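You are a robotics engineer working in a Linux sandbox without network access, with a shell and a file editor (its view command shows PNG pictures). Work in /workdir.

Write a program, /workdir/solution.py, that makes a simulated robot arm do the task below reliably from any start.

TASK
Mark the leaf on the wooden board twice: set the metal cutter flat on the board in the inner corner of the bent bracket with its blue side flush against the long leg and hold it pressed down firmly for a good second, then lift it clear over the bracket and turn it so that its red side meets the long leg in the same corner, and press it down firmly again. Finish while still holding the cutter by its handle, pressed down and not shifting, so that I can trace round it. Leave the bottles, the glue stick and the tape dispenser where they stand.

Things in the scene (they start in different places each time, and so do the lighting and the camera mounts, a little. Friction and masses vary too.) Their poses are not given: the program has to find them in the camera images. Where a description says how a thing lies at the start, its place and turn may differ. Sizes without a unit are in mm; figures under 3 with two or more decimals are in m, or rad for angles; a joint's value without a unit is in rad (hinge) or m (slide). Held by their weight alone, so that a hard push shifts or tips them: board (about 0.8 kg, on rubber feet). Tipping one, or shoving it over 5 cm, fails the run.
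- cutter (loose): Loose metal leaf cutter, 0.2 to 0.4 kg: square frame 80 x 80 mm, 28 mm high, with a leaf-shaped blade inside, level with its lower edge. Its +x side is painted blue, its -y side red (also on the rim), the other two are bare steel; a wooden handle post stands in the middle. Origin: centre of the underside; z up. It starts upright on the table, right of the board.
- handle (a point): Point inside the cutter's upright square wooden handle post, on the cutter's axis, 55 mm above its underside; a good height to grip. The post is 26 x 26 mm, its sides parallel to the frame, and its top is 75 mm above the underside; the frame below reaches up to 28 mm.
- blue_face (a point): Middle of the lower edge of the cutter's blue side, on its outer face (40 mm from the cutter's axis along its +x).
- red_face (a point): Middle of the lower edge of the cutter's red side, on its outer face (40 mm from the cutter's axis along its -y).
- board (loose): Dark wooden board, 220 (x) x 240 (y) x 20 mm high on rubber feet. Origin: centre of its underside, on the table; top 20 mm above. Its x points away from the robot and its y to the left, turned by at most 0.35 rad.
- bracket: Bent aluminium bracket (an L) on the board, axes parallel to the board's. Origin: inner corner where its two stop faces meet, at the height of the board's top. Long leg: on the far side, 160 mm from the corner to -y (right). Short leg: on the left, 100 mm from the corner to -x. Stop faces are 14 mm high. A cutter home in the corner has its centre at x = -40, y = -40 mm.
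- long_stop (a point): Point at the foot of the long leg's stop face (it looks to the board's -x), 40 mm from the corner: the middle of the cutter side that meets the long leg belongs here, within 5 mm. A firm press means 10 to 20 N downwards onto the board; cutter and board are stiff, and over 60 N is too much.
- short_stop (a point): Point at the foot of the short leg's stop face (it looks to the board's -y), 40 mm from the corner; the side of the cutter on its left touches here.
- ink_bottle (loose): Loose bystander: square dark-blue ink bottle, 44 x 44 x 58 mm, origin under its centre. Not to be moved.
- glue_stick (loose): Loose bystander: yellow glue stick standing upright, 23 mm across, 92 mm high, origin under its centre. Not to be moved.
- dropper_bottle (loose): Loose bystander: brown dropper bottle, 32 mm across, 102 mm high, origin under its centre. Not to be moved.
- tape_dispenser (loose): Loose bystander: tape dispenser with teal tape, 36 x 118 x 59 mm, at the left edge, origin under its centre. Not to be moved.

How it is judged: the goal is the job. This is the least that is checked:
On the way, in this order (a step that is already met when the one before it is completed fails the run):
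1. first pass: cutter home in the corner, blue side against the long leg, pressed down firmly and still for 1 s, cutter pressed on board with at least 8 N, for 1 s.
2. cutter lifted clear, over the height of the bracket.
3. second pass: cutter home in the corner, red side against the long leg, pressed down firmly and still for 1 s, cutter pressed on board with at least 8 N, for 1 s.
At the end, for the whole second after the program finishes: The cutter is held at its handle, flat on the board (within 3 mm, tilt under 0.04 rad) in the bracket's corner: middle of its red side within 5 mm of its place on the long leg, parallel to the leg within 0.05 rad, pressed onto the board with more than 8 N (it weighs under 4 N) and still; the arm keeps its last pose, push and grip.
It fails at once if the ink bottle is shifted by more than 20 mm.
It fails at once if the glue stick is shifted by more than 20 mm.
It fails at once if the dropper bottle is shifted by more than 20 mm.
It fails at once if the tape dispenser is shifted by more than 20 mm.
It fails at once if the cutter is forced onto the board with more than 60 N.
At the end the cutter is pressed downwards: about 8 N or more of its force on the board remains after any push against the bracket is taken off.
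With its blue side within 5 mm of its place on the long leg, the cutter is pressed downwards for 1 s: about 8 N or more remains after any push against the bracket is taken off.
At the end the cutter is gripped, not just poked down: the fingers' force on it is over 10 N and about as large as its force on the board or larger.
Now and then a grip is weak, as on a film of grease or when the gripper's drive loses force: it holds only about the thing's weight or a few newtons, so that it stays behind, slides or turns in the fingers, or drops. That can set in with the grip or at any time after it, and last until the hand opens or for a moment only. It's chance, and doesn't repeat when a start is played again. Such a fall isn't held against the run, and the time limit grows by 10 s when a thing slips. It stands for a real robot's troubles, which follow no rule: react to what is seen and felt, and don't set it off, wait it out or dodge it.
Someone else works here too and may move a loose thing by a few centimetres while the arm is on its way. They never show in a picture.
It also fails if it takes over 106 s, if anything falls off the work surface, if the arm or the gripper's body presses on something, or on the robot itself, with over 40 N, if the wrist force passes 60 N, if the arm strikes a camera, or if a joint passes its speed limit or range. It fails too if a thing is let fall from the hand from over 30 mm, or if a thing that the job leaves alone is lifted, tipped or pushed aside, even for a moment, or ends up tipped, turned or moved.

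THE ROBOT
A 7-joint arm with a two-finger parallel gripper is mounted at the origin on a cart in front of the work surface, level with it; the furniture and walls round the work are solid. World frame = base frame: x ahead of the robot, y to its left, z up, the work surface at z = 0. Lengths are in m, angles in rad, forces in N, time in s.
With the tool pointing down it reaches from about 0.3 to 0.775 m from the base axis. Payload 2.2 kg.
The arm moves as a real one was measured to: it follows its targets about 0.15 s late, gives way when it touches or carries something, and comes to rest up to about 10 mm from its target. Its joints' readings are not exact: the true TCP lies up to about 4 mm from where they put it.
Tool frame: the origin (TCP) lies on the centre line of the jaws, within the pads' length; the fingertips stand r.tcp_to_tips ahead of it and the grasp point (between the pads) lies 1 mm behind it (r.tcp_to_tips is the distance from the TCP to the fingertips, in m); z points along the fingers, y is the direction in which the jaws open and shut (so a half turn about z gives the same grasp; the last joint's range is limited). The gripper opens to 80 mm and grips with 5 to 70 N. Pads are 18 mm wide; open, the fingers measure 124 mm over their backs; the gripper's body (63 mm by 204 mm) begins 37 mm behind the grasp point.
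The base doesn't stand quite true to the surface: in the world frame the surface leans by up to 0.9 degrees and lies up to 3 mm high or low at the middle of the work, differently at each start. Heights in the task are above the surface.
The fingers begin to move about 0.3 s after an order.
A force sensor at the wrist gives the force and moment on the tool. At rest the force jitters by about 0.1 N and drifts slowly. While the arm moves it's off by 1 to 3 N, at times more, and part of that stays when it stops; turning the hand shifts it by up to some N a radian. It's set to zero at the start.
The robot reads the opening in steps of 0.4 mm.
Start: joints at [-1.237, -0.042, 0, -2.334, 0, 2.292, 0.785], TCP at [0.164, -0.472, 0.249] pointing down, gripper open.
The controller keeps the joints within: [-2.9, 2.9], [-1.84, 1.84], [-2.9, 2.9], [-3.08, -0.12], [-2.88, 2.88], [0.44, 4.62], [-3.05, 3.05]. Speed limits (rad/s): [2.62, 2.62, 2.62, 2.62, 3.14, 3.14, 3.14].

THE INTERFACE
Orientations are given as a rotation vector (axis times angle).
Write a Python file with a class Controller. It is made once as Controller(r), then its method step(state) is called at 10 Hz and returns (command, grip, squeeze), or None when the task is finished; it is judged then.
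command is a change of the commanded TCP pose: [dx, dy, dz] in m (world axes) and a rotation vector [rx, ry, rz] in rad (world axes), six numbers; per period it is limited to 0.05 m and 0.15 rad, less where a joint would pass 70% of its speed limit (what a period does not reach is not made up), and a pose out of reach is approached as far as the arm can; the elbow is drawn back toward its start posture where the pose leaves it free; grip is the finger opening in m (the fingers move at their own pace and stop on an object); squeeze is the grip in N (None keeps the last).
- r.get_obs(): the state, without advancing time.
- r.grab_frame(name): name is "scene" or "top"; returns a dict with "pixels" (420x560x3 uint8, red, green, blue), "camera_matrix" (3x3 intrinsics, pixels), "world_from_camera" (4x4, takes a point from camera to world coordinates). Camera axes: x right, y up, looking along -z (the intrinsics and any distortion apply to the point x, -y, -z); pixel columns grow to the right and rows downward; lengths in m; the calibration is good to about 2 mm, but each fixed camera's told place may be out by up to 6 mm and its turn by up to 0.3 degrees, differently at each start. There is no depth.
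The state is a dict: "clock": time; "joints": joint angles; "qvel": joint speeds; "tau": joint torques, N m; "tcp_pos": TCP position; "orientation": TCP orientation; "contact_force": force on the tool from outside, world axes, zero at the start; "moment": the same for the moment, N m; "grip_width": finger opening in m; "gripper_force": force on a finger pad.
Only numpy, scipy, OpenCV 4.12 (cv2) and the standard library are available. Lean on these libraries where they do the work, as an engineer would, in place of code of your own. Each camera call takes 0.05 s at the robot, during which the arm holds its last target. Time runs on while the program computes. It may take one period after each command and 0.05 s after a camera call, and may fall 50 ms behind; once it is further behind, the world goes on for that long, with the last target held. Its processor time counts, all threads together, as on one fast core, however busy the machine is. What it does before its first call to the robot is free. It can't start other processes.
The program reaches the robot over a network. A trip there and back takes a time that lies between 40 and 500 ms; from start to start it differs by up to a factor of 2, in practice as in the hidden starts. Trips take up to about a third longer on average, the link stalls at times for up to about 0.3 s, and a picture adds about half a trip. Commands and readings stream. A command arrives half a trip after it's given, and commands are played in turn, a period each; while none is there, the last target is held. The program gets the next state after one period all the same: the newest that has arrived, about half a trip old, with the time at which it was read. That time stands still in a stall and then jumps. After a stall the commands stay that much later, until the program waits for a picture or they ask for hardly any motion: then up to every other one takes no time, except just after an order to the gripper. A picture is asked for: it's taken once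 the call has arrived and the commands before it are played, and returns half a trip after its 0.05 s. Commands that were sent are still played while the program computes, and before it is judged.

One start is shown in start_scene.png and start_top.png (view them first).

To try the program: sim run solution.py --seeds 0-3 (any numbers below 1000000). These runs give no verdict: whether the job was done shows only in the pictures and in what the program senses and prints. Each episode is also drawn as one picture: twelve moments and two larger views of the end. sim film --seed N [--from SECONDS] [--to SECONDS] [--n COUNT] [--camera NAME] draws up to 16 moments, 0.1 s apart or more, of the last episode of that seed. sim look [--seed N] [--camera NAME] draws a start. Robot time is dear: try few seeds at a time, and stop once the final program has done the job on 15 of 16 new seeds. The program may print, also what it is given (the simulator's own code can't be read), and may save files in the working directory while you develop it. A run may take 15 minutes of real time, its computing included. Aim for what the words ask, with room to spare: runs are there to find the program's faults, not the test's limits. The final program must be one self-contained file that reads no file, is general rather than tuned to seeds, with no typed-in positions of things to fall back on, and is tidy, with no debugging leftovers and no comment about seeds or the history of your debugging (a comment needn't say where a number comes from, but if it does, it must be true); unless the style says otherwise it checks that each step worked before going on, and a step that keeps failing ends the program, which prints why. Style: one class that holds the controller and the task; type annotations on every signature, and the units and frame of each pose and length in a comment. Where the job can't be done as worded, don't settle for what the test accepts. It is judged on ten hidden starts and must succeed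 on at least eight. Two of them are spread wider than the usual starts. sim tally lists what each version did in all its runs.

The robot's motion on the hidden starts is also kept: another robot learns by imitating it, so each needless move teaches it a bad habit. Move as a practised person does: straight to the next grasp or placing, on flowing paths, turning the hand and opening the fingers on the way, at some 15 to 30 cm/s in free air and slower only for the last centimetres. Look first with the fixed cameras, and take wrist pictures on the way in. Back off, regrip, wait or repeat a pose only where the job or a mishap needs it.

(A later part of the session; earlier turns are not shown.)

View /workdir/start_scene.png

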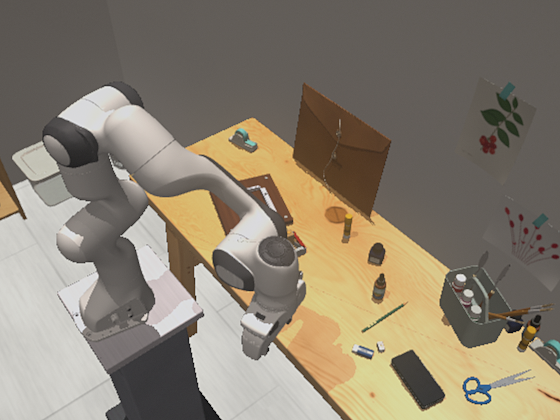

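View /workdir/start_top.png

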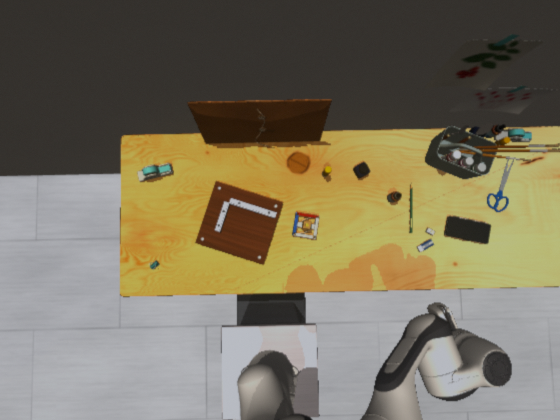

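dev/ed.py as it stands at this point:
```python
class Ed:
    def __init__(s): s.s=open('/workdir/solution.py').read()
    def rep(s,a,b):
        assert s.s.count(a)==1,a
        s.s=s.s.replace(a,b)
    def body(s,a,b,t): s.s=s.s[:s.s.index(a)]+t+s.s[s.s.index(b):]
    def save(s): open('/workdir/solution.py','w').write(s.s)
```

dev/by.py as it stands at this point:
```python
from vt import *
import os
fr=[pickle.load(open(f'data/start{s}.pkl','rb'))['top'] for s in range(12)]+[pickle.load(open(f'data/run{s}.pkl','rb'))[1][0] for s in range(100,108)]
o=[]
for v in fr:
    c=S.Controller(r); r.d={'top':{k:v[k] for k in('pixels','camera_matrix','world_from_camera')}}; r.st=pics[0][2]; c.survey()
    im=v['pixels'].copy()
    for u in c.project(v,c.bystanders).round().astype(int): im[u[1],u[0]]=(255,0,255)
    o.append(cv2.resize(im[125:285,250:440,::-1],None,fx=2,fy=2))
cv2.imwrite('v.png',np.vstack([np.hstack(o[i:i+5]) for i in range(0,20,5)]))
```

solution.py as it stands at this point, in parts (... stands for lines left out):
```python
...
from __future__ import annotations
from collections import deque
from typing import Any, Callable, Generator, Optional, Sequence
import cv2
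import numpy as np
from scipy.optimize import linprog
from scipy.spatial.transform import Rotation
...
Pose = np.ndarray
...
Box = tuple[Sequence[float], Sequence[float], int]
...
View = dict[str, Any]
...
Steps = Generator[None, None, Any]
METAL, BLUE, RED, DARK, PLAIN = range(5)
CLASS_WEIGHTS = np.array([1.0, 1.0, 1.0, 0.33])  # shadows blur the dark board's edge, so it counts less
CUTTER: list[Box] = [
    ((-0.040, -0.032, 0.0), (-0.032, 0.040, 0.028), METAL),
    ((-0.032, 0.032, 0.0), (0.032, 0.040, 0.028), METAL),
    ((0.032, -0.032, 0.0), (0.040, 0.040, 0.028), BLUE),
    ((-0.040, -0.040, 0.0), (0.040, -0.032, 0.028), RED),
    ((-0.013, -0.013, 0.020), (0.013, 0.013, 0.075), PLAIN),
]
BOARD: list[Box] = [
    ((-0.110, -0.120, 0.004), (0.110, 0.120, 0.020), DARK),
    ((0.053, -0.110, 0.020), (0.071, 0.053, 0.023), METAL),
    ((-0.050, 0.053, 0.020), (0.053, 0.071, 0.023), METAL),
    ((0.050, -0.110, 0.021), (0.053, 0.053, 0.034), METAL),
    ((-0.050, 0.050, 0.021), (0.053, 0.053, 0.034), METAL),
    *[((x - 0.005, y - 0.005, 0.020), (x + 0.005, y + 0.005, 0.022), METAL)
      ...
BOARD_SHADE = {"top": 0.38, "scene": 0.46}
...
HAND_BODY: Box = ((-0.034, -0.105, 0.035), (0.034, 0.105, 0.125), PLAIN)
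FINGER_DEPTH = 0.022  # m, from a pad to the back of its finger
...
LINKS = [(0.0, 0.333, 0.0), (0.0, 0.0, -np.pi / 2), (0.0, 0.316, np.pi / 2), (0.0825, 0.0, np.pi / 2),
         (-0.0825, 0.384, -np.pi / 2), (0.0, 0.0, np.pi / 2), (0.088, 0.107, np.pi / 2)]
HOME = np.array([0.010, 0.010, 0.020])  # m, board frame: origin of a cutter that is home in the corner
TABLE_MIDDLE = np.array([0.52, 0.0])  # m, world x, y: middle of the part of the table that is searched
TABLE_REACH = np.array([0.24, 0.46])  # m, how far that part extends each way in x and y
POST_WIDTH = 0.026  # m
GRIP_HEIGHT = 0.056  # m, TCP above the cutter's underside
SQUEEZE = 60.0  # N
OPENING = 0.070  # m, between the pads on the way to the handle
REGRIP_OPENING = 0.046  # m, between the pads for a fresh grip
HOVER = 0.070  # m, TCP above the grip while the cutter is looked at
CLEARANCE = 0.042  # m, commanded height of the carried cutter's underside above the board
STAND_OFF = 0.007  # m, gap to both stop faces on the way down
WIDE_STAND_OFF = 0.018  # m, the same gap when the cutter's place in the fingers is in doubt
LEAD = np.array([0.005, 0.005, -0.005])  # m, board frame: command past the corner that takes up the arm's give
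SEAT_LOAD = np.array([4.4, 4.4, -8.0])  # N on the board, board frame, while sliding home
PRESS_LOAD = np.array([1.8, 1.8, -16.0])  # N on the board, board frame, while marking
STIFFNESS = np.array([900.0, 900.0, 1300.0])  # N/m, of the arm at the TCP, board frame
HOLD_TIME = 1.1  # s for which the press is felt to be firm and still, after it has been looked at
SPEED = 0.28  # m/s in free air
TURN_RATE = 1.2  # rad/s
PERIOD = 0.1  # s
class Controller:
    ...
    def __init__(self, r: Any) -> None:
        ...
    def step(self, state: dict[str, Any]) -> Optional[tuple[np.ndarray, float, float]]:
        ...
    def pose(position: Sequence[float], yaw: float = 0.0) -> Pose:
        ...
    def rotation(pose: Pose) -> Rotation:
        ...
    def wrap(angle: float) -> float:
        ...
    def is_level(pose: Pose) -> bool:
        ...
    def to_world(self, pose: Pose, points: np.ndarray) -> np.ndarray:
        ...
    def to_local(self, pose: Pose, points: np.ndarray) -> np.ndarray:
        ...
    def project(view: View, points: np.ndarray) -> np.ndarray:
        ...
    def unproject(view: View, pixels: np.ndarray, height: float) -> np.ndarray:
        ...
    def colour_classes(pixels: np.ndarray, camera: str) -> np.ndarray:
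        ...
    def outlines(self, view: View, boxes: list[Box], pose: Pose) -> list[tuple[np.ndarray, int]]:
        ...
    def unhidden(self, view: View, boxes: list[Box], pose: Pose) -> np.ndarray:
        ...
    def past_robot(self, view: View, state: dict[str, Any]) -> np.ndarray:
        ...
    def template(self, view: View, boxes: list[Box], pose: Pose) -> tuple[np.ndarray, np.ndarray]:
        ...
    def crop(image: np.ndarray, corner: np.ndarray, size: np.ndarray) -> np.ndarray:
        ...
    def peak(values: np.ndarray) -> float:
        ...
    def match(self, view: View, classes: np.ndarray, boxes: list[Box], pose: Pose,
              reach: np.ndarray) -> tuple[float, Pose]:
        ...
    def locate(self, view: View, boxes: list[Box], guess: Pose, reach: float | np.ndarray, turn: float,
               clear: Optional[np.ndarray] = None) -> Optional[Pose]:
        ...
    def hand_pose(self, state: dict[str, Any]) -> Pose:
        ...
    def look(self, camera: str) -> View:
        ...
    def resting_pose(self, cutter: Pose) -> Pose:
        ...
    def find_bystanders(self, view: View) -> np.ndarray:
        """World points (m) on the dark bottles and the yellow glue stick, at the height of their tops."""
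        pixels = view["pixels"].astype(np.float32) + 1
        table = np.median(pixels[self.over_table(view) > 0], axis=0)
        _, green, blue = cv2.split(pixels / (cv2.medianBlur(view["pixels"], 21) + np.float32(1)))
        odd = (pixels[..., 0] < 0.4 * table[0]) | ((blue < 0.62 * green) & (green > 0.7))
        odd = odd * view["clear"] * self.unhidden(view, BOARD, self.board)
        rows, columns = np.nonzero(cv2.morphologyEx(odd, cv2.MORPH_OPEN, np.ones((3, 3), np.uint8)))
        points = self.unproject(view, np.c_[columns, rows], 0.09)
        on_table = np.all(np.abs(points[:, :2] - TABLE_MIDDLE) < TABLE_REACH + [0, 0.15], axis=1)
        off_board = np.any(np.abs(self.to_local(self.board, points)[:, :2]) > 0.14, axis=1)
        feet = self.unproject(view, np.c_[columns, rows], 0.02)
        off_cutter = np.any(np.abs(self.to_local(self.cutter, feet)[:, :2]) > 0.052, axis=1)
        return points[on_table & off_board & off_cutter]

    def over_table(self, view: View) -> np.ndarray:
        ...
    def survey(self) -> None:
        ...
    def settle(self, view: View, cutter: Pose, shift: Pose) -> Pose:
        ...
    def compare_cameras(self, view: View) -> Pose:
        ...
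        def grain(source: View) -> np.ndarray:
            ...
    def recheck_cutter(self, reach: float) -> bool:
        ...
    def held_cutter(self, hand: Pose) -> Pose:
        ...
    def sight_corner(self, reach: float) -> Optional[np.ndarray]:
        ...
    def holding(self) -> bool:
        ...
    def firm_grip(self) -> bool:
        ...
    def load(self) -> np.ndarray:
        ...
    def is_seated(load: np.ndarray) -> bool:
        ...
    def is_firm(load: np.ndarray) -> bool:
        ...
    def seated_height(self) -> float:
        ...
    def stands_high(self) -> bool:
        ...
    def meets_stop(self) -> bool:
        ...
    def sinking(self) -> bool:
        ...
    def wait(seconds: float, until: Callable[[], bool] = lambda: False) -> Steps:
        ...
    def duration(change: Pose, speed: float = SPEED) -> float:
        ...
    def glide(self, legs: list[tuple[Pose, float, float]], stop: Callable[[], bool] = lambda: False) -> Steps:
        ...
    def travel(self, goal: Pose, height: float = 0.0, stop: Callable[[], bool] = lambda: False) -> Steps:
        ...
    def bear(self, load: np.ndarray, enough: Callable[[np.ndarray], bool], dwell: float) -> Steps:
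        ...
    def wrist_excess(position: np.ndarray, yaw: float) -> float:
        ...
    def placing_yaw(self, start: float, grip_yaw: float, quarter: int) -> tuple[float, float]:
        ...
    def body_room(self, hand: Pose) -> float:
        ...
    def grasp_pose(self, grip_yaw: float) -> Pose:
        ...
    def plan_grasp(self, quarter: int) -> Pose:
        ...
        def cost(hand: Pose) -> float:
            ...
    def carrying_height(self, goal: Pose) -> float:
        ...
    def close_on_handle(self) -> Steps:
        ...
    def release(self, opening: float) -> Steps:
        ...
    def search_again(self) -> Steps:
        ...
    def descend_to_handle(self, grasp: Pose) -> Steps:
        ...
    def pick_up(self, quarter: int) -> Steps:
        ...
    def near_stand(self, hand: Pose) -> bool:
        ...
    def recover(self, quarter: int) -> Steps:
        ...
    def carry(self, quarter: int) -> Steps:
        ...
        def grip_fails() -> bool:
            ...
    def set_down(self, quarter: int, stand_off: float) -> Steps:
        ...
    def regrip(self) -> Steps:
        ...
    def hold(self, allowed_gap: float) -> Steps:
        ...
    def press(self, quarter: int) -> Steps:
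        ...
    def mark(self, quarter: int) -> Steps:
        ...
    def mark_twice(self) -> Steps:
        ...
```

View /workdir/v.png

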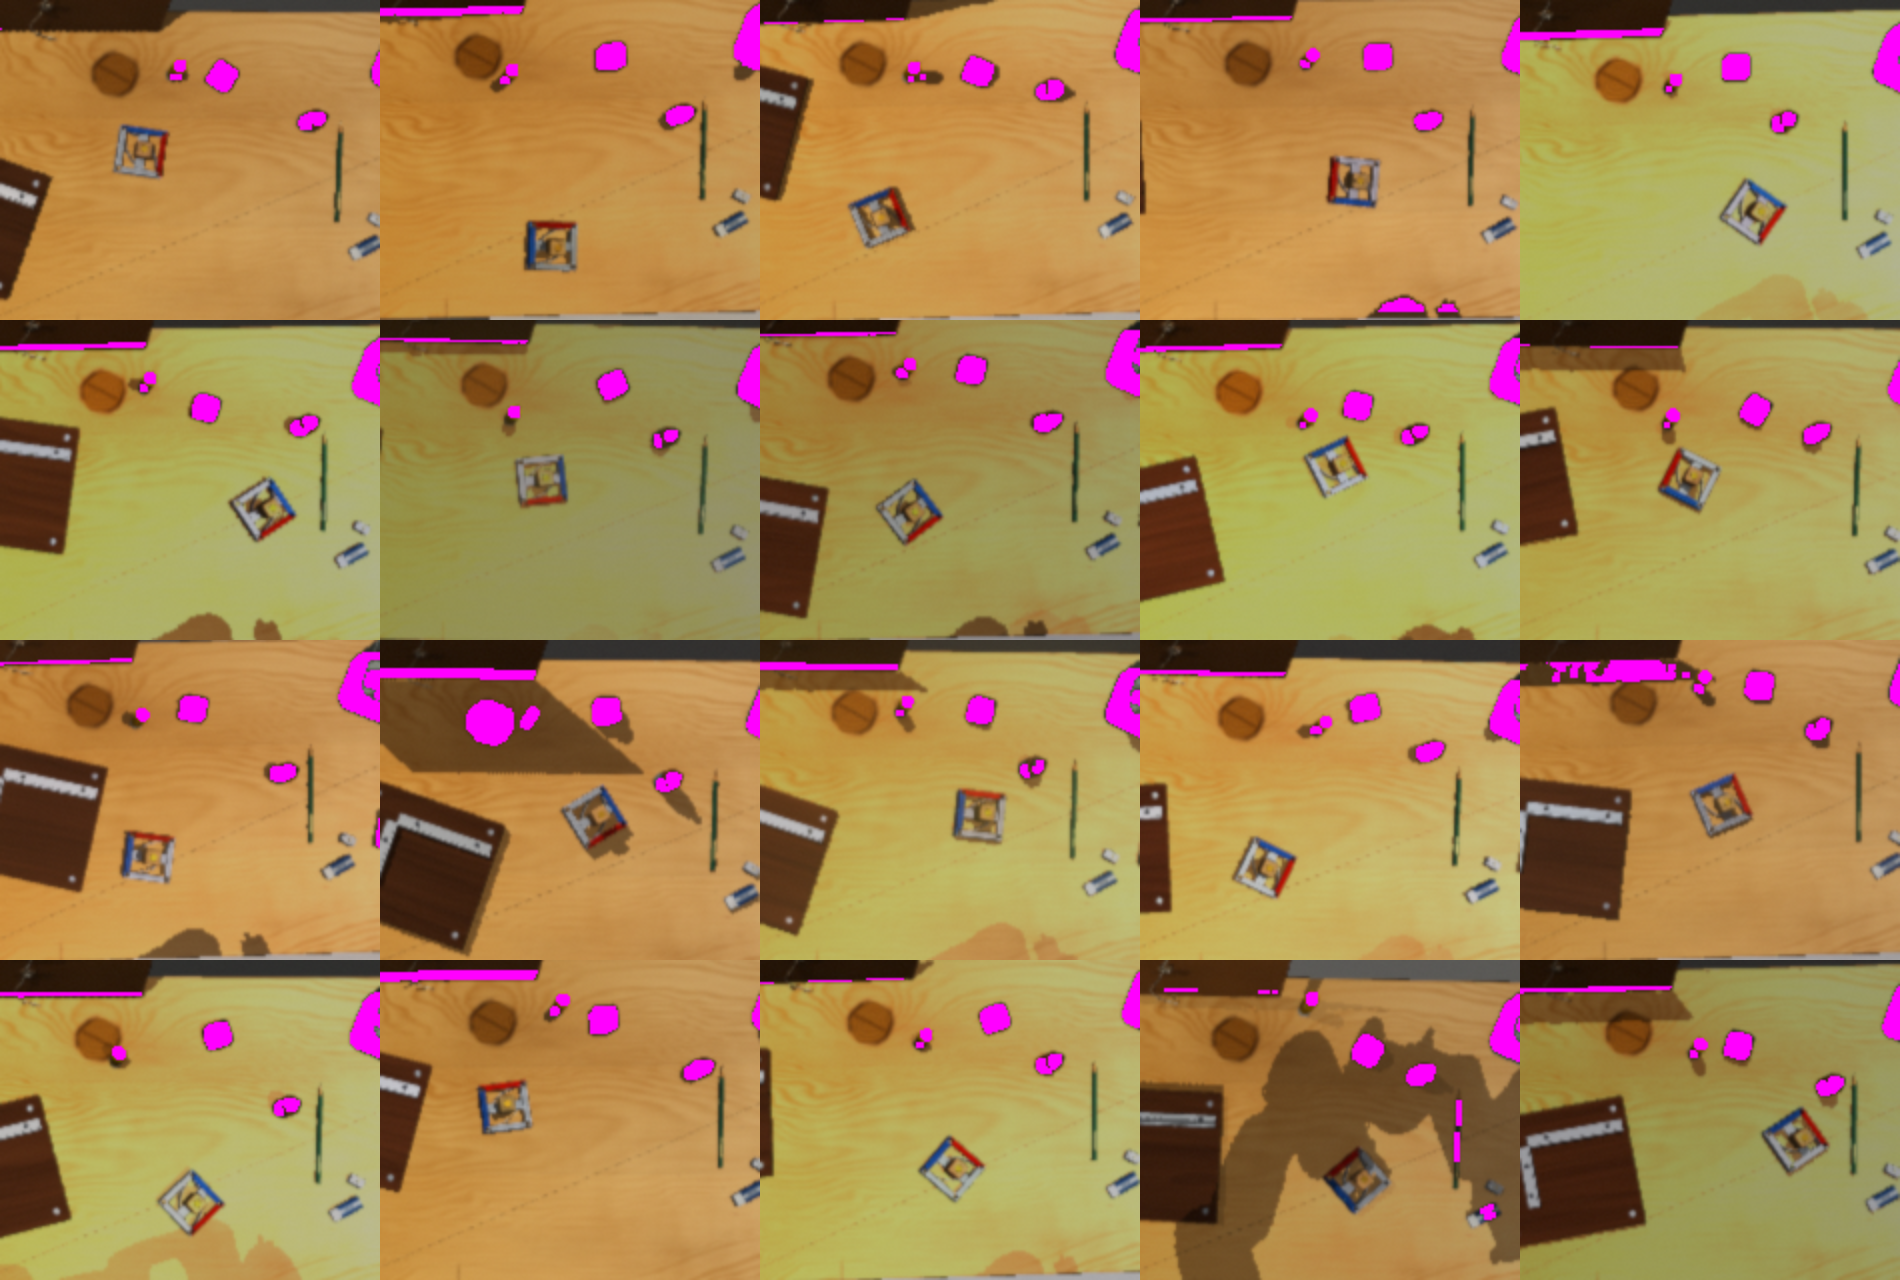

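```bash
cd /workdir; python3 - <<'E'
import sys; sys.path.insert(0,'dev')
from ed import Ed
e=Ed()
e.rep('''        odd = (pixels[..., 0] < 0.4 * table[0]) | ((blue < 0.62 * green) & (green > 0.7))
        odd = odd * view''','''        yellow = (blue < 0.62 * green) & (green > 0.7)
        shade = pixels[..., 0] / table[0]
        dark = (shade < 0.25) | ((shade < 0.42) & (pixels[..., 2] > 0.55 * pixels[..., 0]))  # shadows stay brown
        odd = (yellow | dark) * view''')
e.rep("+ np.float32(1)))\n","+ np.float32(1)))  # against the surroundings\n")
e.save()
E
awk 'length>120' solution.py; python3 dev/by.py
```

View /workdir/v.png

```bash
cd /workdir; sed -n '130,$p' solution.py | head -c 29000
```

```text
        _, green, blue = cv2.split(pixels / (cv2.medianBlur(view["pixels"], 21) + np.float32(1)))  # against the surroundings
```

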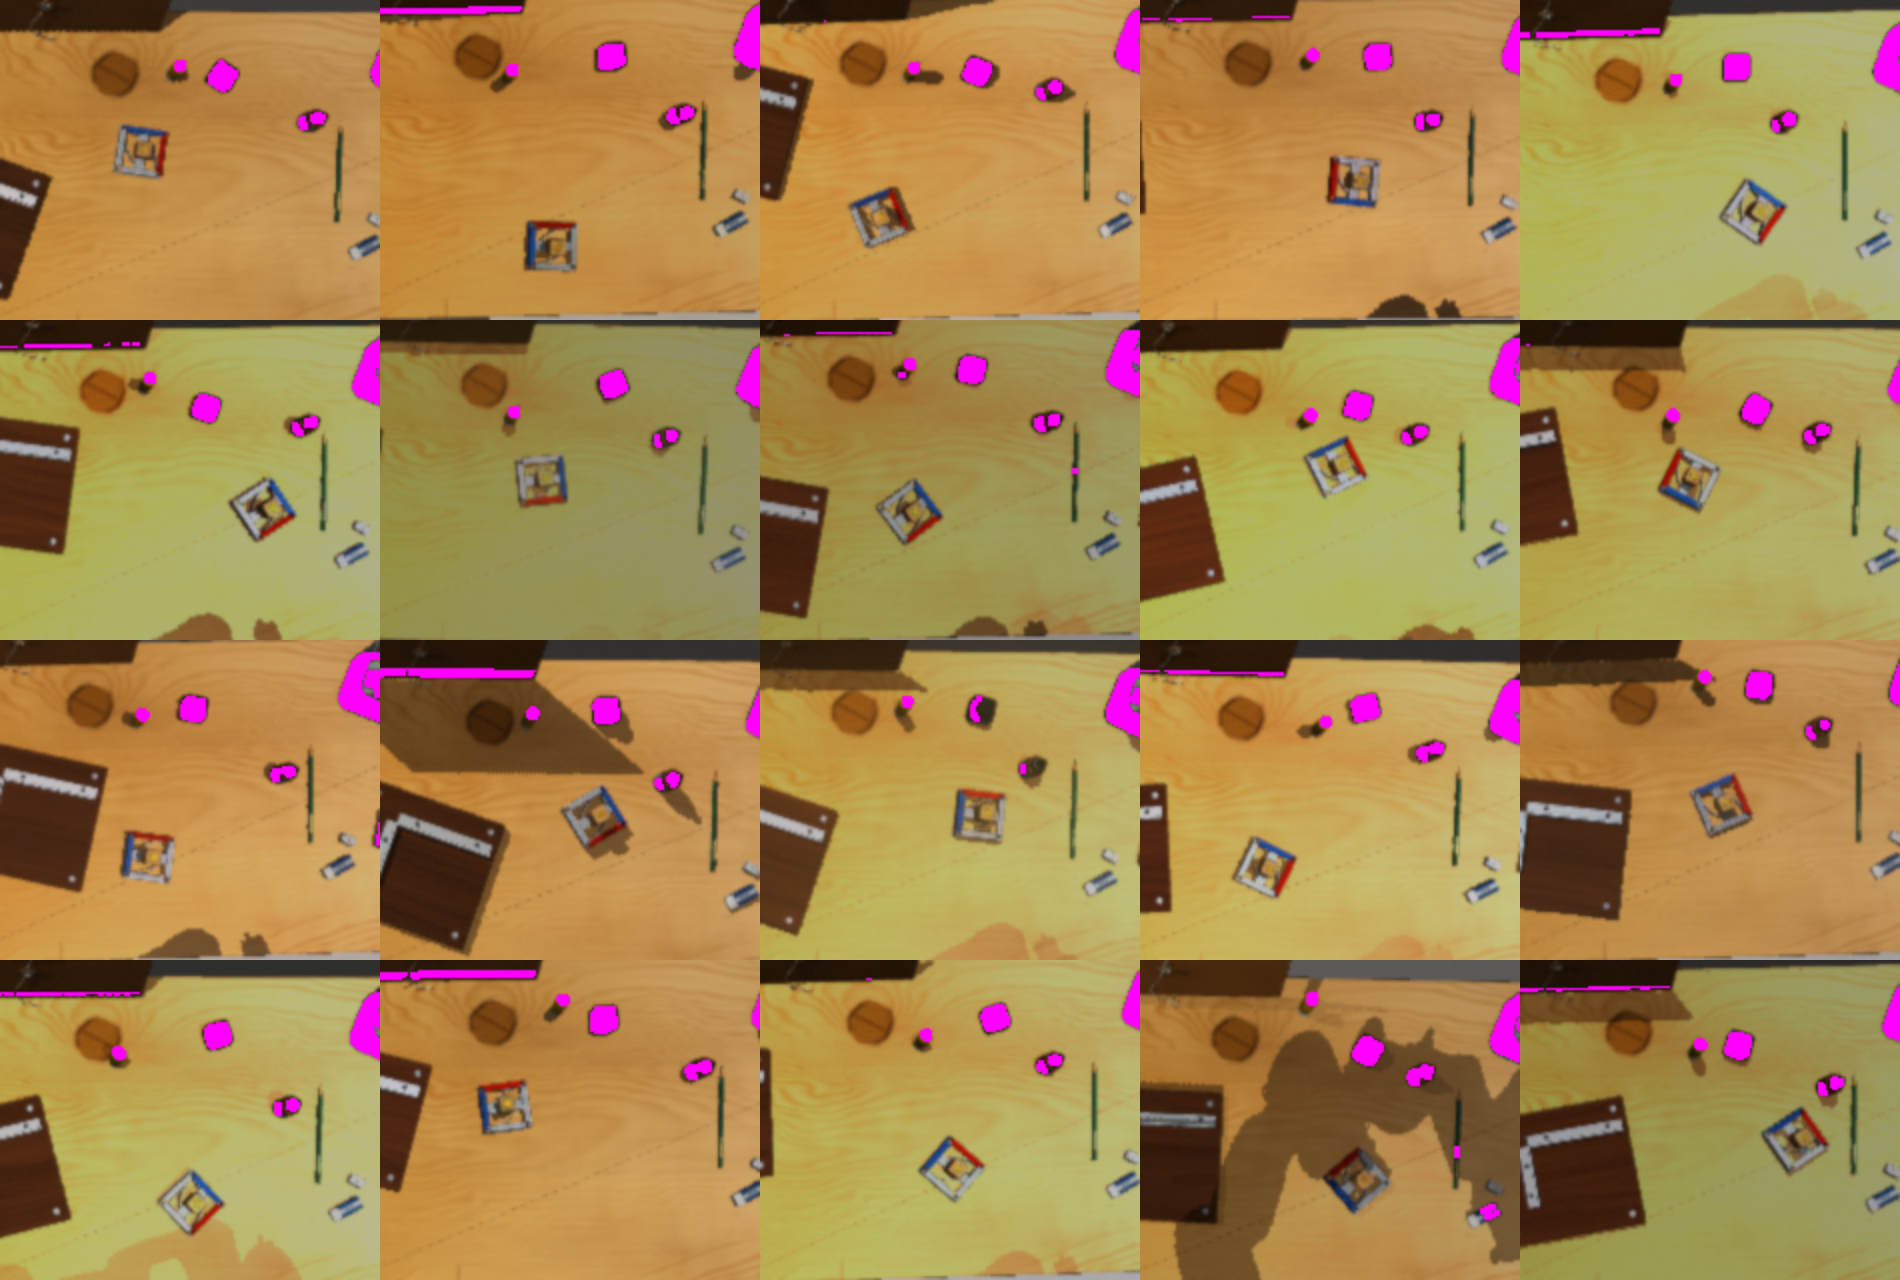

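```text
        """The equivalent angle (rad) nearest to zero."""
        return (angle + np.pi) % (2 * np.pi) - np.pi

    @staticmethod
    def is_level(pose: Pose) -> bool:
        """Whether a thing at a world pose stands upright."""
        return np.abs(pose[4:]).max() < 0.05

    def to_world(self, pose: Pose, points: np.ndarray) -> np.ndarray:
        """Points (m) from a pose's own frame to the world frame."""
        return np.asarray(points) @ self.rotation(pose).as_matrix().T + pose[:3]

    def to_local(self, pose: Pose, points: np.ndarray) -> np.ndarray:
        """Points (m) from the world frame to a pose's own frame."""
        return (points - pose[:3]) @ self.rotation(pose).as_matrix()

    @staticmethod
    def project(view: View, points: np.ndarray) -> np.ndarray:
        """The pixels (column, row) at which world points (m) appear."""
        camera = view["world_from_camera"]
        rays = ((points - camera[:3, 3]) @ camera[:3, :3] * [1, -1, -1]) @ view["camera_matrix"].T
        return rays[..., :2] / rays[..., 2:]

    @staticmethod
    def unproject(view: View, pixels: np.ndarray, height: float) -> np.ndarray:
        """The world points (m) at a world height (m) that appear at pixels (column, row)."""
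        camera = view["world_from_camera"]
        rays = np.insert(np.asarray(pixels, float), 2, 1.0, axis=-1) @ np.linalg.inv(view["camera_matrix"]).T
        rays = rays * [1, -1, -1] @ camera[:3, :3].T
        return camera[:3, 3] + rays * (height - camera[2, 3]) / rays[..., 2:]

    # ------------------------------------------------------------------ seeing

    @staticmethod
    def colour_classes(pixels: np.ndarray, camera: str) -> np.ndarray:
        """Per pixel, from -1 to 1, how much it looks like bare metal, blue, red and the dark board."""
        red, green, blue = cv2.split(pixels.astype(np.float32) + 3)
        coolness = blue / np.maximum(red, green)
        table_level = float(np.percentile(green[::4, ::4][coolness[::4, ::4] < 0.65], 70))
        neutral = (coolness - 0.79) / 0.09
        bluish = (coolness - 1.12) / 0.1
        hue = (green - blue) / np.maximum(red - blue, 1)
        reddish = np.minimum((0.28 - hue) / 0.06, (0.75 - green / red) / 0.1)
        dark = (BOARD_SHADE[camera] - green / table_level) / 0.08
        classes = [np.minimum(neutral, 2 - bluish), np.maximum(bluish, np.minimum(neutral, 0)),
                   reddish, np.minimum(dark, -neutral)]
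        return np.clip(cv2.merge(classes), -1, 1)

    def outlines(self, view: View, boxes: list[Box], pose: Pose) -> list[tuple[np.ndarray, int]]:
        """Each box's outline (pixels) and colour class for a thing at a world pose, hindmost first."""
        bounds = np.array([box[:2] for box in boxes])
        upper = np.indices((2, 2, 2)).reshape(3, 8).T
        corners = self.to_world(pose, np.where(upper, bounds[:, 1:], bounds[:, :1]))
        distance = np.linalg.norm(corners.mean(axis=1) - view["world_from_camera"][:3, 3], axis=1)
        pixels = self.project(view, corners).astype(np.float32)
        return [(cv2.convexHull(pixels[i])[:, 0], boxes[i][2]) for i in np.lexsort((-distance, bounds[:, 0, 2]))]

    def unhidden(self, view: View, boxes: list[Box], pose: Pose) -> np.ndarray:
        """An image that is 0 where a thing at a world pose hides the scene, and 1 elsewhere."""
        clear = np.ones(view["pixels"].shape[:2], np.uint8)
        for outline, _ in self.outlines(view, boxes, pose):
            cv2.fillConvexPoly(clear, np.round(outline).astype(np.int32), 0)
        return clear

    def past_robot(self, view: View, state: dict[str, Any]) -> np.ndarray:
        """An image that is 0 where the robot hides the scene, and 1 elsewhere."""
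        inner = state["grip_width"] / 2  # m, from the TCP to a pad
        fingers = [((-0.011, y, -0.008), (0.011, y + FINGER_DEPTH, 0.04), PLAIN)
                   for y in (inner, -inner - FINGER_DEPTH)]
        clear = self.unhidden(view, [HAND_BODY, *fingers], view["hand"])
        joints, turn = [np.zeros(3)], Rotation.identity()  # m, world frame
        for (length, offset, twist), angle in zip(LINKS, state["joints"]):
            start = joints[-1] + turn.apply([length, 0, 0])
            turn = turn * Rotation.from_euler("XZ", [twist, angle])
            joints += [start, start + turn.apply([0, 0, offset])]
        pixels = np.round(self.project(view, np.array(joints))).astype(int)
        depth = np.linalg.norm(joints - view["world_from_camera"][:3, 3], axis=1)
        for i in range(1, len(joints)):
            radius = 0.095 if i < len(joints) - 1 else 0.055  # m, the last link is the slim flange
            cv2.line(clear, pixels[i - 1], pixels[i], 0, int(2 * radius * view["camera_matrix"][0, 0] / depth[i]))
        return clear

    def template(self, view: View, boxes: list[Box], pose: Pose) -> tuple[np.ndarray, np.ndarray]:
        """A thing at a world pose drawn in colour classes, and the pixel of the drawing's first corner."""
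        shapes = [(outline, np.arange(4) == colour) for outline, colour in self.outlines(view, boxes, pose)]
        if boxes is CUTTER and view["camera"] == "scene":
            # The hand hides the far sides, so the near edge is pinned by a strip below it that must not match.
            shapes = [(outline + [0, 2.5], -1.0 * weights) for outline, weights in shapes] + shapes
        points = np.concatenate([outline for outline, _ in shapes])
        corner = np.floor(points.min(axis=0)).astype(int) - 1
        width, height = np.ceil(points.max(axis=0)).astype(int) + 2 - corner
        fine = 4  # samples per pixel, each way
        drawing = np.zeros((height * fine, width * fine, 4), np.float32)
        for outline, weights in shapes:
            vertices = np.round(((outline - corner + 0.5) * fine - 0.5) * 16).astype(np.int32)
            cv2.fillConvexPoly(drawing, vertices, (weights * CLASS_WEIGHTS).tolist(), shift=4)
        return cv2.resize(drawing, (width, height), interpolation=cv2.INTER_AREA), corner

    @staticmethod
    def crop(image: np.ndarray, corner: np.ndarray, size: np.ndarray) -> np.ndarray:
        """The part of an image with a first corner and size (column, row), zero outside the image."""
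        return cv2.warpAffine(image, np.c_[np.eye(2), -corner], tuple(map(int, size)), flags=cv2.INTER_NEAREST)

    @staticmethod
    def peak(values: np.ndarray) -> float:
        """The fractional index of the highest point of a sampled curve."""
        i = int(np.argmax(values))
        if i in (0, len(values) - 1):
            return float(i)
        before, top, after = values[i - 1:i + 2]
        return i + 0.5 * (after - before) / max(2 * top - before - after, 1e-6)

    def match(self, view: View, classes: np.ndarray, boxes: list[Box], pose: Pose,
              reach: np.ndarray) -> tuple[float, Pose]:
        """The best score and world pose of a thing slid level by up to `reach` (pixels) in the picture."""
        template, corner = self.template(view, boxes, pose)
        window = self.crop(classes, corner - reach, template.shape[1::-1] + 2 * reach)
        scores = sum(cv2.matchTemplate(window[..., colour], template[..., colour], cv2.TM_CCORR)
                     for colour in {box[2] for box in boxes} - {PLAIN})
        _, score, _, (column, row) = cv2.minMaxLoc(scores)
        shift = [self.peak(scores[row]), self.peak(scores[:, column])] - reach
        middle = pose[:3] + [0, 0, 0.02]
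        slid = self.unproject(view, self.project(view, middle) + shift, middle[2]) - middle
        return score, pose + self.pose(slid)

    def locate(self, view: View, boxes: list[Box], guess: Pose, reach: float | np.ndarray, turn: float,
               clear: Optional[np.ndarray] = None) -> Optional[Pose]:
        """A thing's world pose within `reach` (m, in x and y) and `turn` (rad) of a guess, if it is seen."""
        clear = view["clear"] if clear is None else view["clear"] * clear
        classes = view["classes"] * clear[..., None]
        extremes = guess[:3] + np.array([[1, 1, 0], [1, -1, 0]]) * np.r_[reach * np.ones(2), 0]
        window = np.abs(self.project(view, extremes) - self.project(view, guess[:3])).max(axis=0).astype(int) + 1
        stride = 0.13 if boxes is BOARD else 0.26  # rad
        yaws = np.linspace(-turn, turn, 2 * int(np.ceil(turn / stride)) + 1)
        fits = [self.match(view, classes, boxes, guess + self.pose([0, 0, 0], yaw), window) for yaw in yaws]
        pose = max(fits, key=lambda fit: fit[0])[1]
        for step in (stride / 2, stride / 6):
            yaws = step * np.arange(-2, 3) if turn else np.zeros(1)
            near = np.array([5, 5])
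            scores = [self.match(view, classes, boxes, pose + self.pose([0, 0, 0], yaw), near)[0] for yaw in yaws]
            yaw = np.interp(self.peak(np.array(scores)), np.arange(len(yaws)), yaws)
            score, pose = self.match(view, classes, boxes, pose + self.pose([0, 0, 0], yaw), near)
        template, corner = self.template(view, boxes, pose)
        weights = np.abs(template).sum(axis=2)
        seen = float((weights * self.crop(clear, corner, weights.shape[::-1])).sum())
        within_reach = np.all(np.abs(pose - guess)[:2] < 1.3 * reach)
        return pose if within_reach and seen > 0.3 * weights.sum() and score > 0.22 * seen else None

    def hand_pose(self, state: dict[str, Any]) -> Pose:
        """The hand's measured world pose, with the yaw on the same turn as the commanded one."""
        turn = Rotation.from_rotvec(state["orientation"]) * Rotation.from_euler("X", np.pi)
        pose = np.r_[state["tcp_pos"], turn.as_euler("ZXY")]
        pose[3] = self.target[3] + self.wrap(pose[3] - self.target[3])
        return pose

    def look(self, camera: str) -> View:
        """Take a picture, and add the hand's pose, the colour classes and where the view is clear."""
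        view = dict(self.robot.grab_frame(camera), camera=camera)
        self.state = self.robot.get_obs()
        view["hand"] = self.hand_pose(self.state)
        view["classes"] = self.colour_classes(view["pixels"], camera)
        view["clear"] = self.past_robot(view, self.state)
        return view

    def resting_pose(self, cutter: Pose) -> Pose:
        """The world pose in which a cutter with this x, y and yaw lies on the table, board and bracket."""
        along = np.linspace(-0.036, 0.036, 37)  # m, cutter frame, on the middle of the walls
        across = np.full_like(along, 0.036)
        rim = np.c_[np.r_[along, along, across, -across], np.r_[across, -across, along, along]]
        level = self.pose([*cutter[:2], 0], cutter[3])
        on_board = self.to_local(self.board, self.to_world(level, np.insert(rim, 2, 0, axis=1)))[:, :2]
        ground = np.max([np.all((on_board > low[:2]) & (on_board < high[:2]), axis=1) * high[2]
                         for low, high, _ in BOARD], axis=0)
        plane = linprog([0, 0, 1], -np.insert(rim, 2, 1, axis=1), -ground, bounds=[(-0.4, 0.4)] * 3).x
        height = plane[2] + self.board[2] * ground.any()
        return np.array([*cutter[:2], height, cutter[3], np.arctan(plane[1]), -np.arctan(plane[0])])

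    def find_bystanders(self, view: View) -> np.ndarray:
        """World points (m) on the dark bottles and the yellow glue stick, at the height of their tops."""
        pixels = view["pixels"].astype(np.float32) + 1
        table = np.median(pixels[self.over_table(view) > 0], axis=0)
        _, green, blue = cv2.split(pixels / (cv2.medianBlur(view["pixels"], 21) + np.float32(1)))  # against the surroundings
        yellow = (blue < 0.62 * green) & (green > 0.7)
        shade = pixels[..., 0] / table[0]
        dark = (shade < 0.25) | ((shade < 0.42) & (pixels[..., 2] > 0.55 * pixels[..., 0]))  # shadows stay brown
        odd = (yellow | dark) * view["clear"] * self.unhidden(view, BOARD, self.board)
        rows, columns = np.nonzero(cv2.morphologyEx(odd, cv2.MORPH_OPEN, np.ones((3, 3), np.uint8)))
        points = self.unproject(view, np.c_[columns, rows], 0.09)
        on_table = np.all(np.abs(points[:, :2] - TABLE_MIDDLE) < TABLE_REACH + [0, 0.15], axis=1)
        off_board = np.any(np.abs(self.to_local(self.board, points)[:, :2]) > 0.14, axis=1)
        feet = self.unproject(view, np.c_[columns, rows], 0.02)
        off_cutter = np.any(np.abs(self.to_local(self.cutter, feet)[:, :2]) > 0.052, axis=1)
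        return points[on_table & off_board & off_cutter]

    def over_table(self, view: View) -> np.ndarray:
        """An image that is 1 over the part of the table that is searched, and 0 elsewhere."""
        extent = TABLE_REACH + 0.03  # m
        return 1 - self.unhidden(view, [((*-extent, 0.0), (*extent, 0.03), PLAIN)], self.pose([*TABLE_MIDDLE, 0]))

    def survey(self) -> None:
        """Find the board, the cutter and the bystanders anywhere on the table, from above."""
        view = self.overview = self.look("top")
        middle = self.pose([*TABLE_MIDDLE, self.board[2]])
        board = self.locate(view, BOARD, middle, TABLE_REACH, 0.52)
        if board is not None:
            self.board = board
        elif not self.board.any():
            raise RuntimeError("the board is not to be seen")
        cutter = self.locate(view, CUTTER, middle, TABLE_REACH, np.pi, self.over_table(view))
        if cutter is None:
            raise RuntimeError("no upright cutter is to be seen")
        self.cutter = self.settle(view, cutter, np.zeros(6))
        if not len(self.bystanders):
            self.bystanders = self.find_bystanders(view)

    def settle(self, view: View, cutter: Pose, shift: Pose) -> Pose:
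        """Refine a loose cutter's world pose for what it lies on, in a view that is out by `shift`."""
        for _ in range(2):
            resting = self.resting_pose(cutter)
            if np.allclose(resting, cutter, atol=0.004):
                break
            seen = self.locate(view, CUTTER, resting + shift, 0.03, 0.0)
            cutter = resting if seen is None else seen - shift
        return cutter

    def compare_cameras(self, view: View) -> Pose:
        """How far (m, world x, y) the scene camera is out, from the table's grain as both cameras see it."""
        cell, cells = 0.003, 12  # m; the greatest shift, in cells
        grid = np.mgrid[-0.24:0.24:cell, -0.27:0.27:cell, 0:1].reshape(3, 160, -1).transpose(1, 2, 0)
        grid += [TABLE_MIDDLE[0], self.cutter[1], 0]

        def grain(source: View) -> np.ndarray:
            pixels = self.project(source, grid).astype(np.float32)
            shade = np.log(cv2.remap(source["pixels"], pixels, None, cv2.INTER_LINEAR) + np.float32(10))
            shade = shade[..., 1] - shade[..., 0] / 2
            detail = cv2.GaussianBlur(shade, (0, 0), 0.8) - cv2.GaussianBlur(shade, (0, 0), 2.5)
            clear = source["clear"] * self.unhidden(source, BOARD, self.board)
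            clear *= self.unhidden(source, CUTTER, self.cutter)
            return np.tanh(detail / 0.01) * cv2.remap(clear, pixels, None, cv2.INTER_NEAREST)

        scores = cv2.matchTemplate(grain(view), grain(self.overview)[cells:-cells, cells:-cells], cv2.TM_CCOEFF_NORMED)
        _, score, _, (column, row) = cv2.minMaxLoc(scores)
        offset = (np.array([self.peak(scores[:, column]), self.peak(scores[row])]) - cells) * cell
        # Either camera may be the one that is out, so each is given half of the disagreement.
        return self.pose([*(offset / 2), 0]) if score > 0.12 else np.zeros(6)

    def recheck_cutter(self, reach: float) -> bool:
        """Look where the loose cutter lies now, within `reach` (m) of where it was; False if it is not there."""
        view = self.look("scene")
        if self.scene_shift is None:
            self.scene_shift = self.compare_cameras(view)
        seen = self.locate(view, CUTTER, self.cutter + self.scene_shift, reach, 7 * reach)
        if seen is None:
            return False
        cutter = seen - self.scene_shift
        if np.linalg.norm(cutter[:2] - self.cutter[:2]) < 0.012 and abs(cutter[3] - self.cutter[3]) < 0.1:
            cutter[3] = self.cutter[3]  # this view shows the yaw less well than it was known
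        self.cutter = self.settle(view, cutter, self.scene_shift)
        return True

    def held_cutter(self, hand: Pose) -> Pose:
        """The cutter's world pose if it sits in the middle of the fingers of a hand at this world pose."""
        turn = self.rotation(hand) * Rotation.from_euler("YZ", [-self.grip_pitch, self.grip_yaw])
        return np.r_[hand[:3] - turn.apply([0, 0, self.grip_height]), turn.as_euler("ZXY")]

    def sight_corner(self, reach: float) -> Optional[np.ndarray]:
        """The way (m, world x, y) from the held cutter to its home, both taken from the same picture."""
        view = self.look("scene")
        expected = self.held_cutter(view["hand"])
        cutter = self.locate(view, CUTTER, expected + self.scene_shift, 0.025, 0.0)
        if cutter is None:
            return None
        board = self.locate(view, BOARD, self.board + self.scene_shift, reach, 2 * reach,
                            self.unhidden(view, CUTTER, cutter))
        if board is None:
            return None
        self.board = board - self.scene_shift
        return (self.to_world(board, HOME) - cutter[:3])[:2]

    # ------------------------------------------------------------------ feeling

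    def holding(self) -> bool:
        """Whether the handle is between the pads."""
        return abs(self.state["grip_width"] - POST_WIDTH) < 0.004

    def firm_grip(self) -> bool:
        """Whether the handle is between the pads, and they squeeze it as ordered."""
        return self.holding() and self.state["gripper_force"] > 0.6 * SQUEEZE

    def load(self) -> np.ndarray:
        """The force (N, board frame) that the hand puts on whatever it or the cutter touches."""
        return self.rotation(self.board).inv().apply(self.free_force - self.state["contact_force"])

    @staticmethod
    def is_seated(load: np.ndarray) -> bool:
        """Whether a load (N, board frame) bears on the board, and on both stops with more than friction gives."""
        return min(load[0], load[1], -load[2]) > 3.0

    @staticmethod
    def is_firm(load: np.ndarray) -> bool:
        """Whether a load (N, board frame) is a firm press, over and above its push on the stops."""
        return max(11.5, 9.5 + np.hypot(load[0], load[1])) < -load[2] < 19.5

    def seated_height(self) -> float:
        """The world height (m) of the TCP when the held cutter stands on the board."""
        return self.board[2] + HOME[2] + self.grip_height

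    def stands_high(self) -> bool:
        """Whether the cutter bears on something well above the board."""
        return self.load()[2] < -4 and self.state["tcp_pos"][2] > self.seated_height() + 0.011

    def meets_stop(self) -> bool:
        """Whether the cutter is pushing on a stop face already, or has left the hand."""
        return self.load()[:2].max() > 5 or not self.holding()

    def sinking(self) -> bool:
        """Note when the cutter first bears on the board; whether the hand has gone on down since."""
        height = self.state["tcp_pos"][2]
        if self.load()[2] < -2.5:
            self.touch_height = max(self.touch_height, height)
        return height < max(self.touch_height - 0.005, self.seated_height() - 0.013)

    # ------------------------------------------------------------------ moving

    @staticmethod
    def wait(seconds: float, until: Callable[[], bool] = lambda: False) -> Steps:
        """Keep still for a time (s), or until a condition holds; return whether it does."""
        for _ in range(round(seconds / PERIOD)):
            if until():
                return True
            yield
        return until()

    @staticmethod
    def duration(change: Pose, speed: float = SPEED) -> float:
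        """The time (s) for a change of world pose at a top speed (m/s), with speeding up and slowing down."""
        cruise = max(np.linalg.norm(change[:3]) / speed, np.linalg.norm(change[3:]) / TURN_RATE)
        return cruise + min(0.6, max(cruise, 0.3))

    def glide(self, legs: list[tuple[Pose, float, float]], stop: Callable[[], bool] = lambda: False) -> Steps:
        """Blend legs of (change of world pose, start s, duration s) into one move; False if stopped early."""
        times = np.arange(PERIOD / 2, max(start + span for _, start, span in legs), PERIOD)
        changes = np.zeros((len(times), 6))
        for change, start, span in legs:
            ramp = np.minimum(times - start, start + span - times) / min(0.6, span / 2)
            pace = np.sin(np.pi / 2 * np.clip(ramp, 0, 1)) ** 2
            changes += np.outer(pace / pace.sum(), change)
        for change in changes:
            if stop():
                return False
            self.target = self.target + change
            yield
        return True

    def travel(self, goal: Pose, height: float = 0.0, stop: Callable[[], bool] = lambda: False) -> Steps:
        """Move the hand to a world pose, rising to a world height (m) first if it is lower; False if stopped."""
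        if height <= self.target[2] + 0.005:
            way = goal - self.target
            return (yield from self.glide([(way, 0.0, self.duration(way))], stop))
        rise = self.pose([0, 0, height - self.target[2]])
        fall = self.pose([0, 0, goal[2] - height])
        way = goal - self.target - rise - fall
        rising, crossing, falling = self.duration(rise, 0.2), self.duration(way), self.duration(fall, 0.2)
        start = 0.55 * rising
        return (yield from self.glide([(rise, 0.0, rising), (way, start, crossing),
                                       (fall, start + max(crossing - falling, crossing / 2), falling)], stop))

    def bear(self, load: np.ndarray, enough: Callable[[np.ndarray], bool], dwell: float) -> Steps:
        """Steer towards a load on the board (N, board frame) until it is `enough` and still for `dwell` (s).

        Returns "ok", "weak" if the fingers slide down the handle, or "stuck".
        """
        # A reading answers the command given about six periods before it, so corrections start from that one.
        commands = deque([self.target[:3].copy()], maxlen=6)
        clock, still_since, still_at = -1.0, 0.0, np.zeros(3)  # s, s, m in the world frame
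        for _ in range(60):
            if self.state["clock"] > clock:
                clock, place, felt = self.state["clock"], self.state["tcp_pos"], self.load()
                if self.sinking() or not self.firm_grip():
                    return "weak"
                if np.linalg.norm(place - still_at) > 0.0006 or not enough(felt):
                    still_since, still_at = clock, place
                if clock - still_since > dwell:
                    return "ok"
                wanted = commands[0] + self.rotation(self.board).apply((load - felt) / STIFFNESS)
                self.target[:3] += np.clip(0.5 * (wanted - self.target[:3]), -0.002, 0.002)
                commands.append(self.target[:3].copy())
            yield
        return "stuck"

    # ------------------------------------------------------------------ planning

    @staticmethod
    def wrist_excess(position: np.ndarray, yaw: float) -> float:
        """By how much (rad) the last joint would leave its safe range at a world position (m) and hand yaw."""
        return max(abs(np.pi / 4 + np.arctan2(position[1], position[0]) - yaw) - 2.7, 0.0)

    def placing_yaw(self, start: float, grip_yaw: float, quarter: int) -> tuple[float, float]:
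        """The hand's yaw (rad) for pass `quarter` (0 or 1) when turning from `start`, and its cost (rad)."""
        nearest = start + self.wrap(self.board[3] + quarter * np.pi / 2 - grip_yaw - start)
        costs = {yaw: abs(yaw - start) + 100 * sum(self.wrist_excess(self.board, yaw + later * np.pi / 2)
                                                   for later in range(2 - quarter))
                 for yaw in nearest + 2 * np.pi * np.arange(-1, 2)}
        return min(costs.items(), key=lambda item: item[1])

    def body_room(self, hand: Pose) -> float:
        """The level gap (m) between the gripper's body at a world pose and the nearest bystander."""
        outside = np.abs(self.to_local(hand, self.bystanders)[:, :2]) - HAND_BODY[1][:2]
        return float(outside.max(axis=1).min(initial=1.0))

    def grasp_pose(self, grip_yaw: float) -> Pose:
        """The hand's world pose on the loose cutter's handle, with the cutter turned by `grip_yaw` (rad) in it."""
        turn = self.rotation(self.cutter) * Rotation.from_euler("Z", -grip_yaw)
        hand = np.r_[self.to_world(self.cutter, [0, 0, GRIP_HEIGHT]), turn.as_euler("ZXY")]
        yaw = self.cutter[3] - grip_yaw
        hand[3] = yaw + self.wrap(hand[3] - yaw)
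        return hand

    def plan_grasp(self, quarter: int) -> Pose:
        """The hand's world pose on the handle that spares the bystanders and needs the least turning."""
        def cost(hand: Pose) -> float:
            return (abs(hand[3] - self.target[3]) + 100 * self.wrist_excess(hand, hand[3])
                    + self.placing_yaw(hand[3], self.cutter[3] - hand[3], quarter)[1]
                    + 300 * max(0.025 - self.body_room(hand), 0.0))

        return min((self.grasp_pose(sides * np.pi / 2) for sides in range(-6, 7)), key=cost)

    def carrying_height(self, goal: Pose) -> float:
        """The world height (m) of the TCP at which the cutter passes everything on its way to a world pose."""
        path = np.linspace(self.target[:2], goal[:2], 30)
        gap = np.linalg.norm(path[:, None] - self.bystanders[:, :2], axis=2).min(initial=1.0)
        return goal[2] if gap > 0.075 else max(goal[2], self.grip_height + 0.125)

    # ------------------------------------------------------------------ the task

    def close_on_handle(self) -> Steps:
        """Grip the loose cutter and note how it sits in the hand; False if it is missed."""
        for _ in range(3):
            self.opening = 0.0
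            yield from self.wait(0.5)
            yield from self.wait(1.6, lambda: self.firm_grip() or self.state["grip_width"] < 0.02)
            if self.firm_grip():
                hand = self.hand_pose(self.state)
                axis = self.rotation(hand).inv().apply(self.rotation(self.cutter).apply([0, 0, 1]))
                self.grip_pitch = -np.arctan2(axis[0], axis[2])
                self.grip_yaw = np.round((self.cutter[3] - hand[3]) / (np.pi / 2)) * np.pi / 2
                self.grip_height = self.to_local(self.cutter, hand[:3])[2]
                self.askew = not self.is_level(self.cutter)
                return True
            if not self.holding():
                break
            print("The grip is weak: gripping again.")
            yield from self.release(REGRIP_OPENING)
        return False

    def release(self, opening: float) -> Steps:
        """Open the fingers to a width (m) and wait until they are off the handle."""
        self.opening = opening
        yield from self.wait(2.0, lambda: self.state["grip_width"] > POST_WIDTH + 0.008)

    def search_again(self) -> Steps:
        """Swing the arm aside, so that the top camera sees where the cutter has got to."""
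        self.opening = OPENING
        bearing = np.arctan2(self.cutter[1], self.cutter[0])
        bearing -= np.copysign(0.85, bearing + 0.1)
        yaw = np.clip(self.target[3], bearing - 1.5, bearing + 3.0)
        aside = self.pose([0.42 * np.cos(bearing), 0.42 * np.sin(bearing), 0.19], yaw)
        yield from self.travel(aside, aside[2])
        yield from self.wait(0.2)
        self.survey()

    def descend_to_handle(self, grasp: Pose) -> Steps:
        """Lower the open hand to a world pose on the handle; False if it meets something on the way."""
        goal = grasp + self.pose([0, 0, 0.008 if self.body_room(grasp) < 0.01 else 0.0])
        # On the way down the joints' friction leaves the hand about 5 mm short of its reach.
        goal[:2] *= 1 + 0.005 / np.linalg.norm(goal[:2])
        down = self.pose(self.rotation(goal).apply([0, 0, goal[2] - self.target[2]]))
        over = goal - self.target - down
        aligning = self.duration(over)
        self.free_force = self.state["contact_force"]
        return (yield from self.glide([(over, 0.0, aligning), (down, max(aligning - 0.4, 0.0), 0.9)],
                                      lambda: self.load()[2] < -8))

    def pick_up(self, quarter: int) -> Steps:
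        """Take the cutter by its handle, in a grip that suits the passes from `quarter` on."""
        searched = False
        for attempt in range(4):
            self.opening = OPENING
            above = self.plan_grasp(quarter)
            above[:3] = self.to_world(above, [0, 0, HOVER])
            yield from self.travel(above, above[2])
            seen = self.recheck_cutter(0.07) or searched
            if seen and (yield from self.descend_to_handle(self.plan_grasp(quarter))):
                if (yield from self
```

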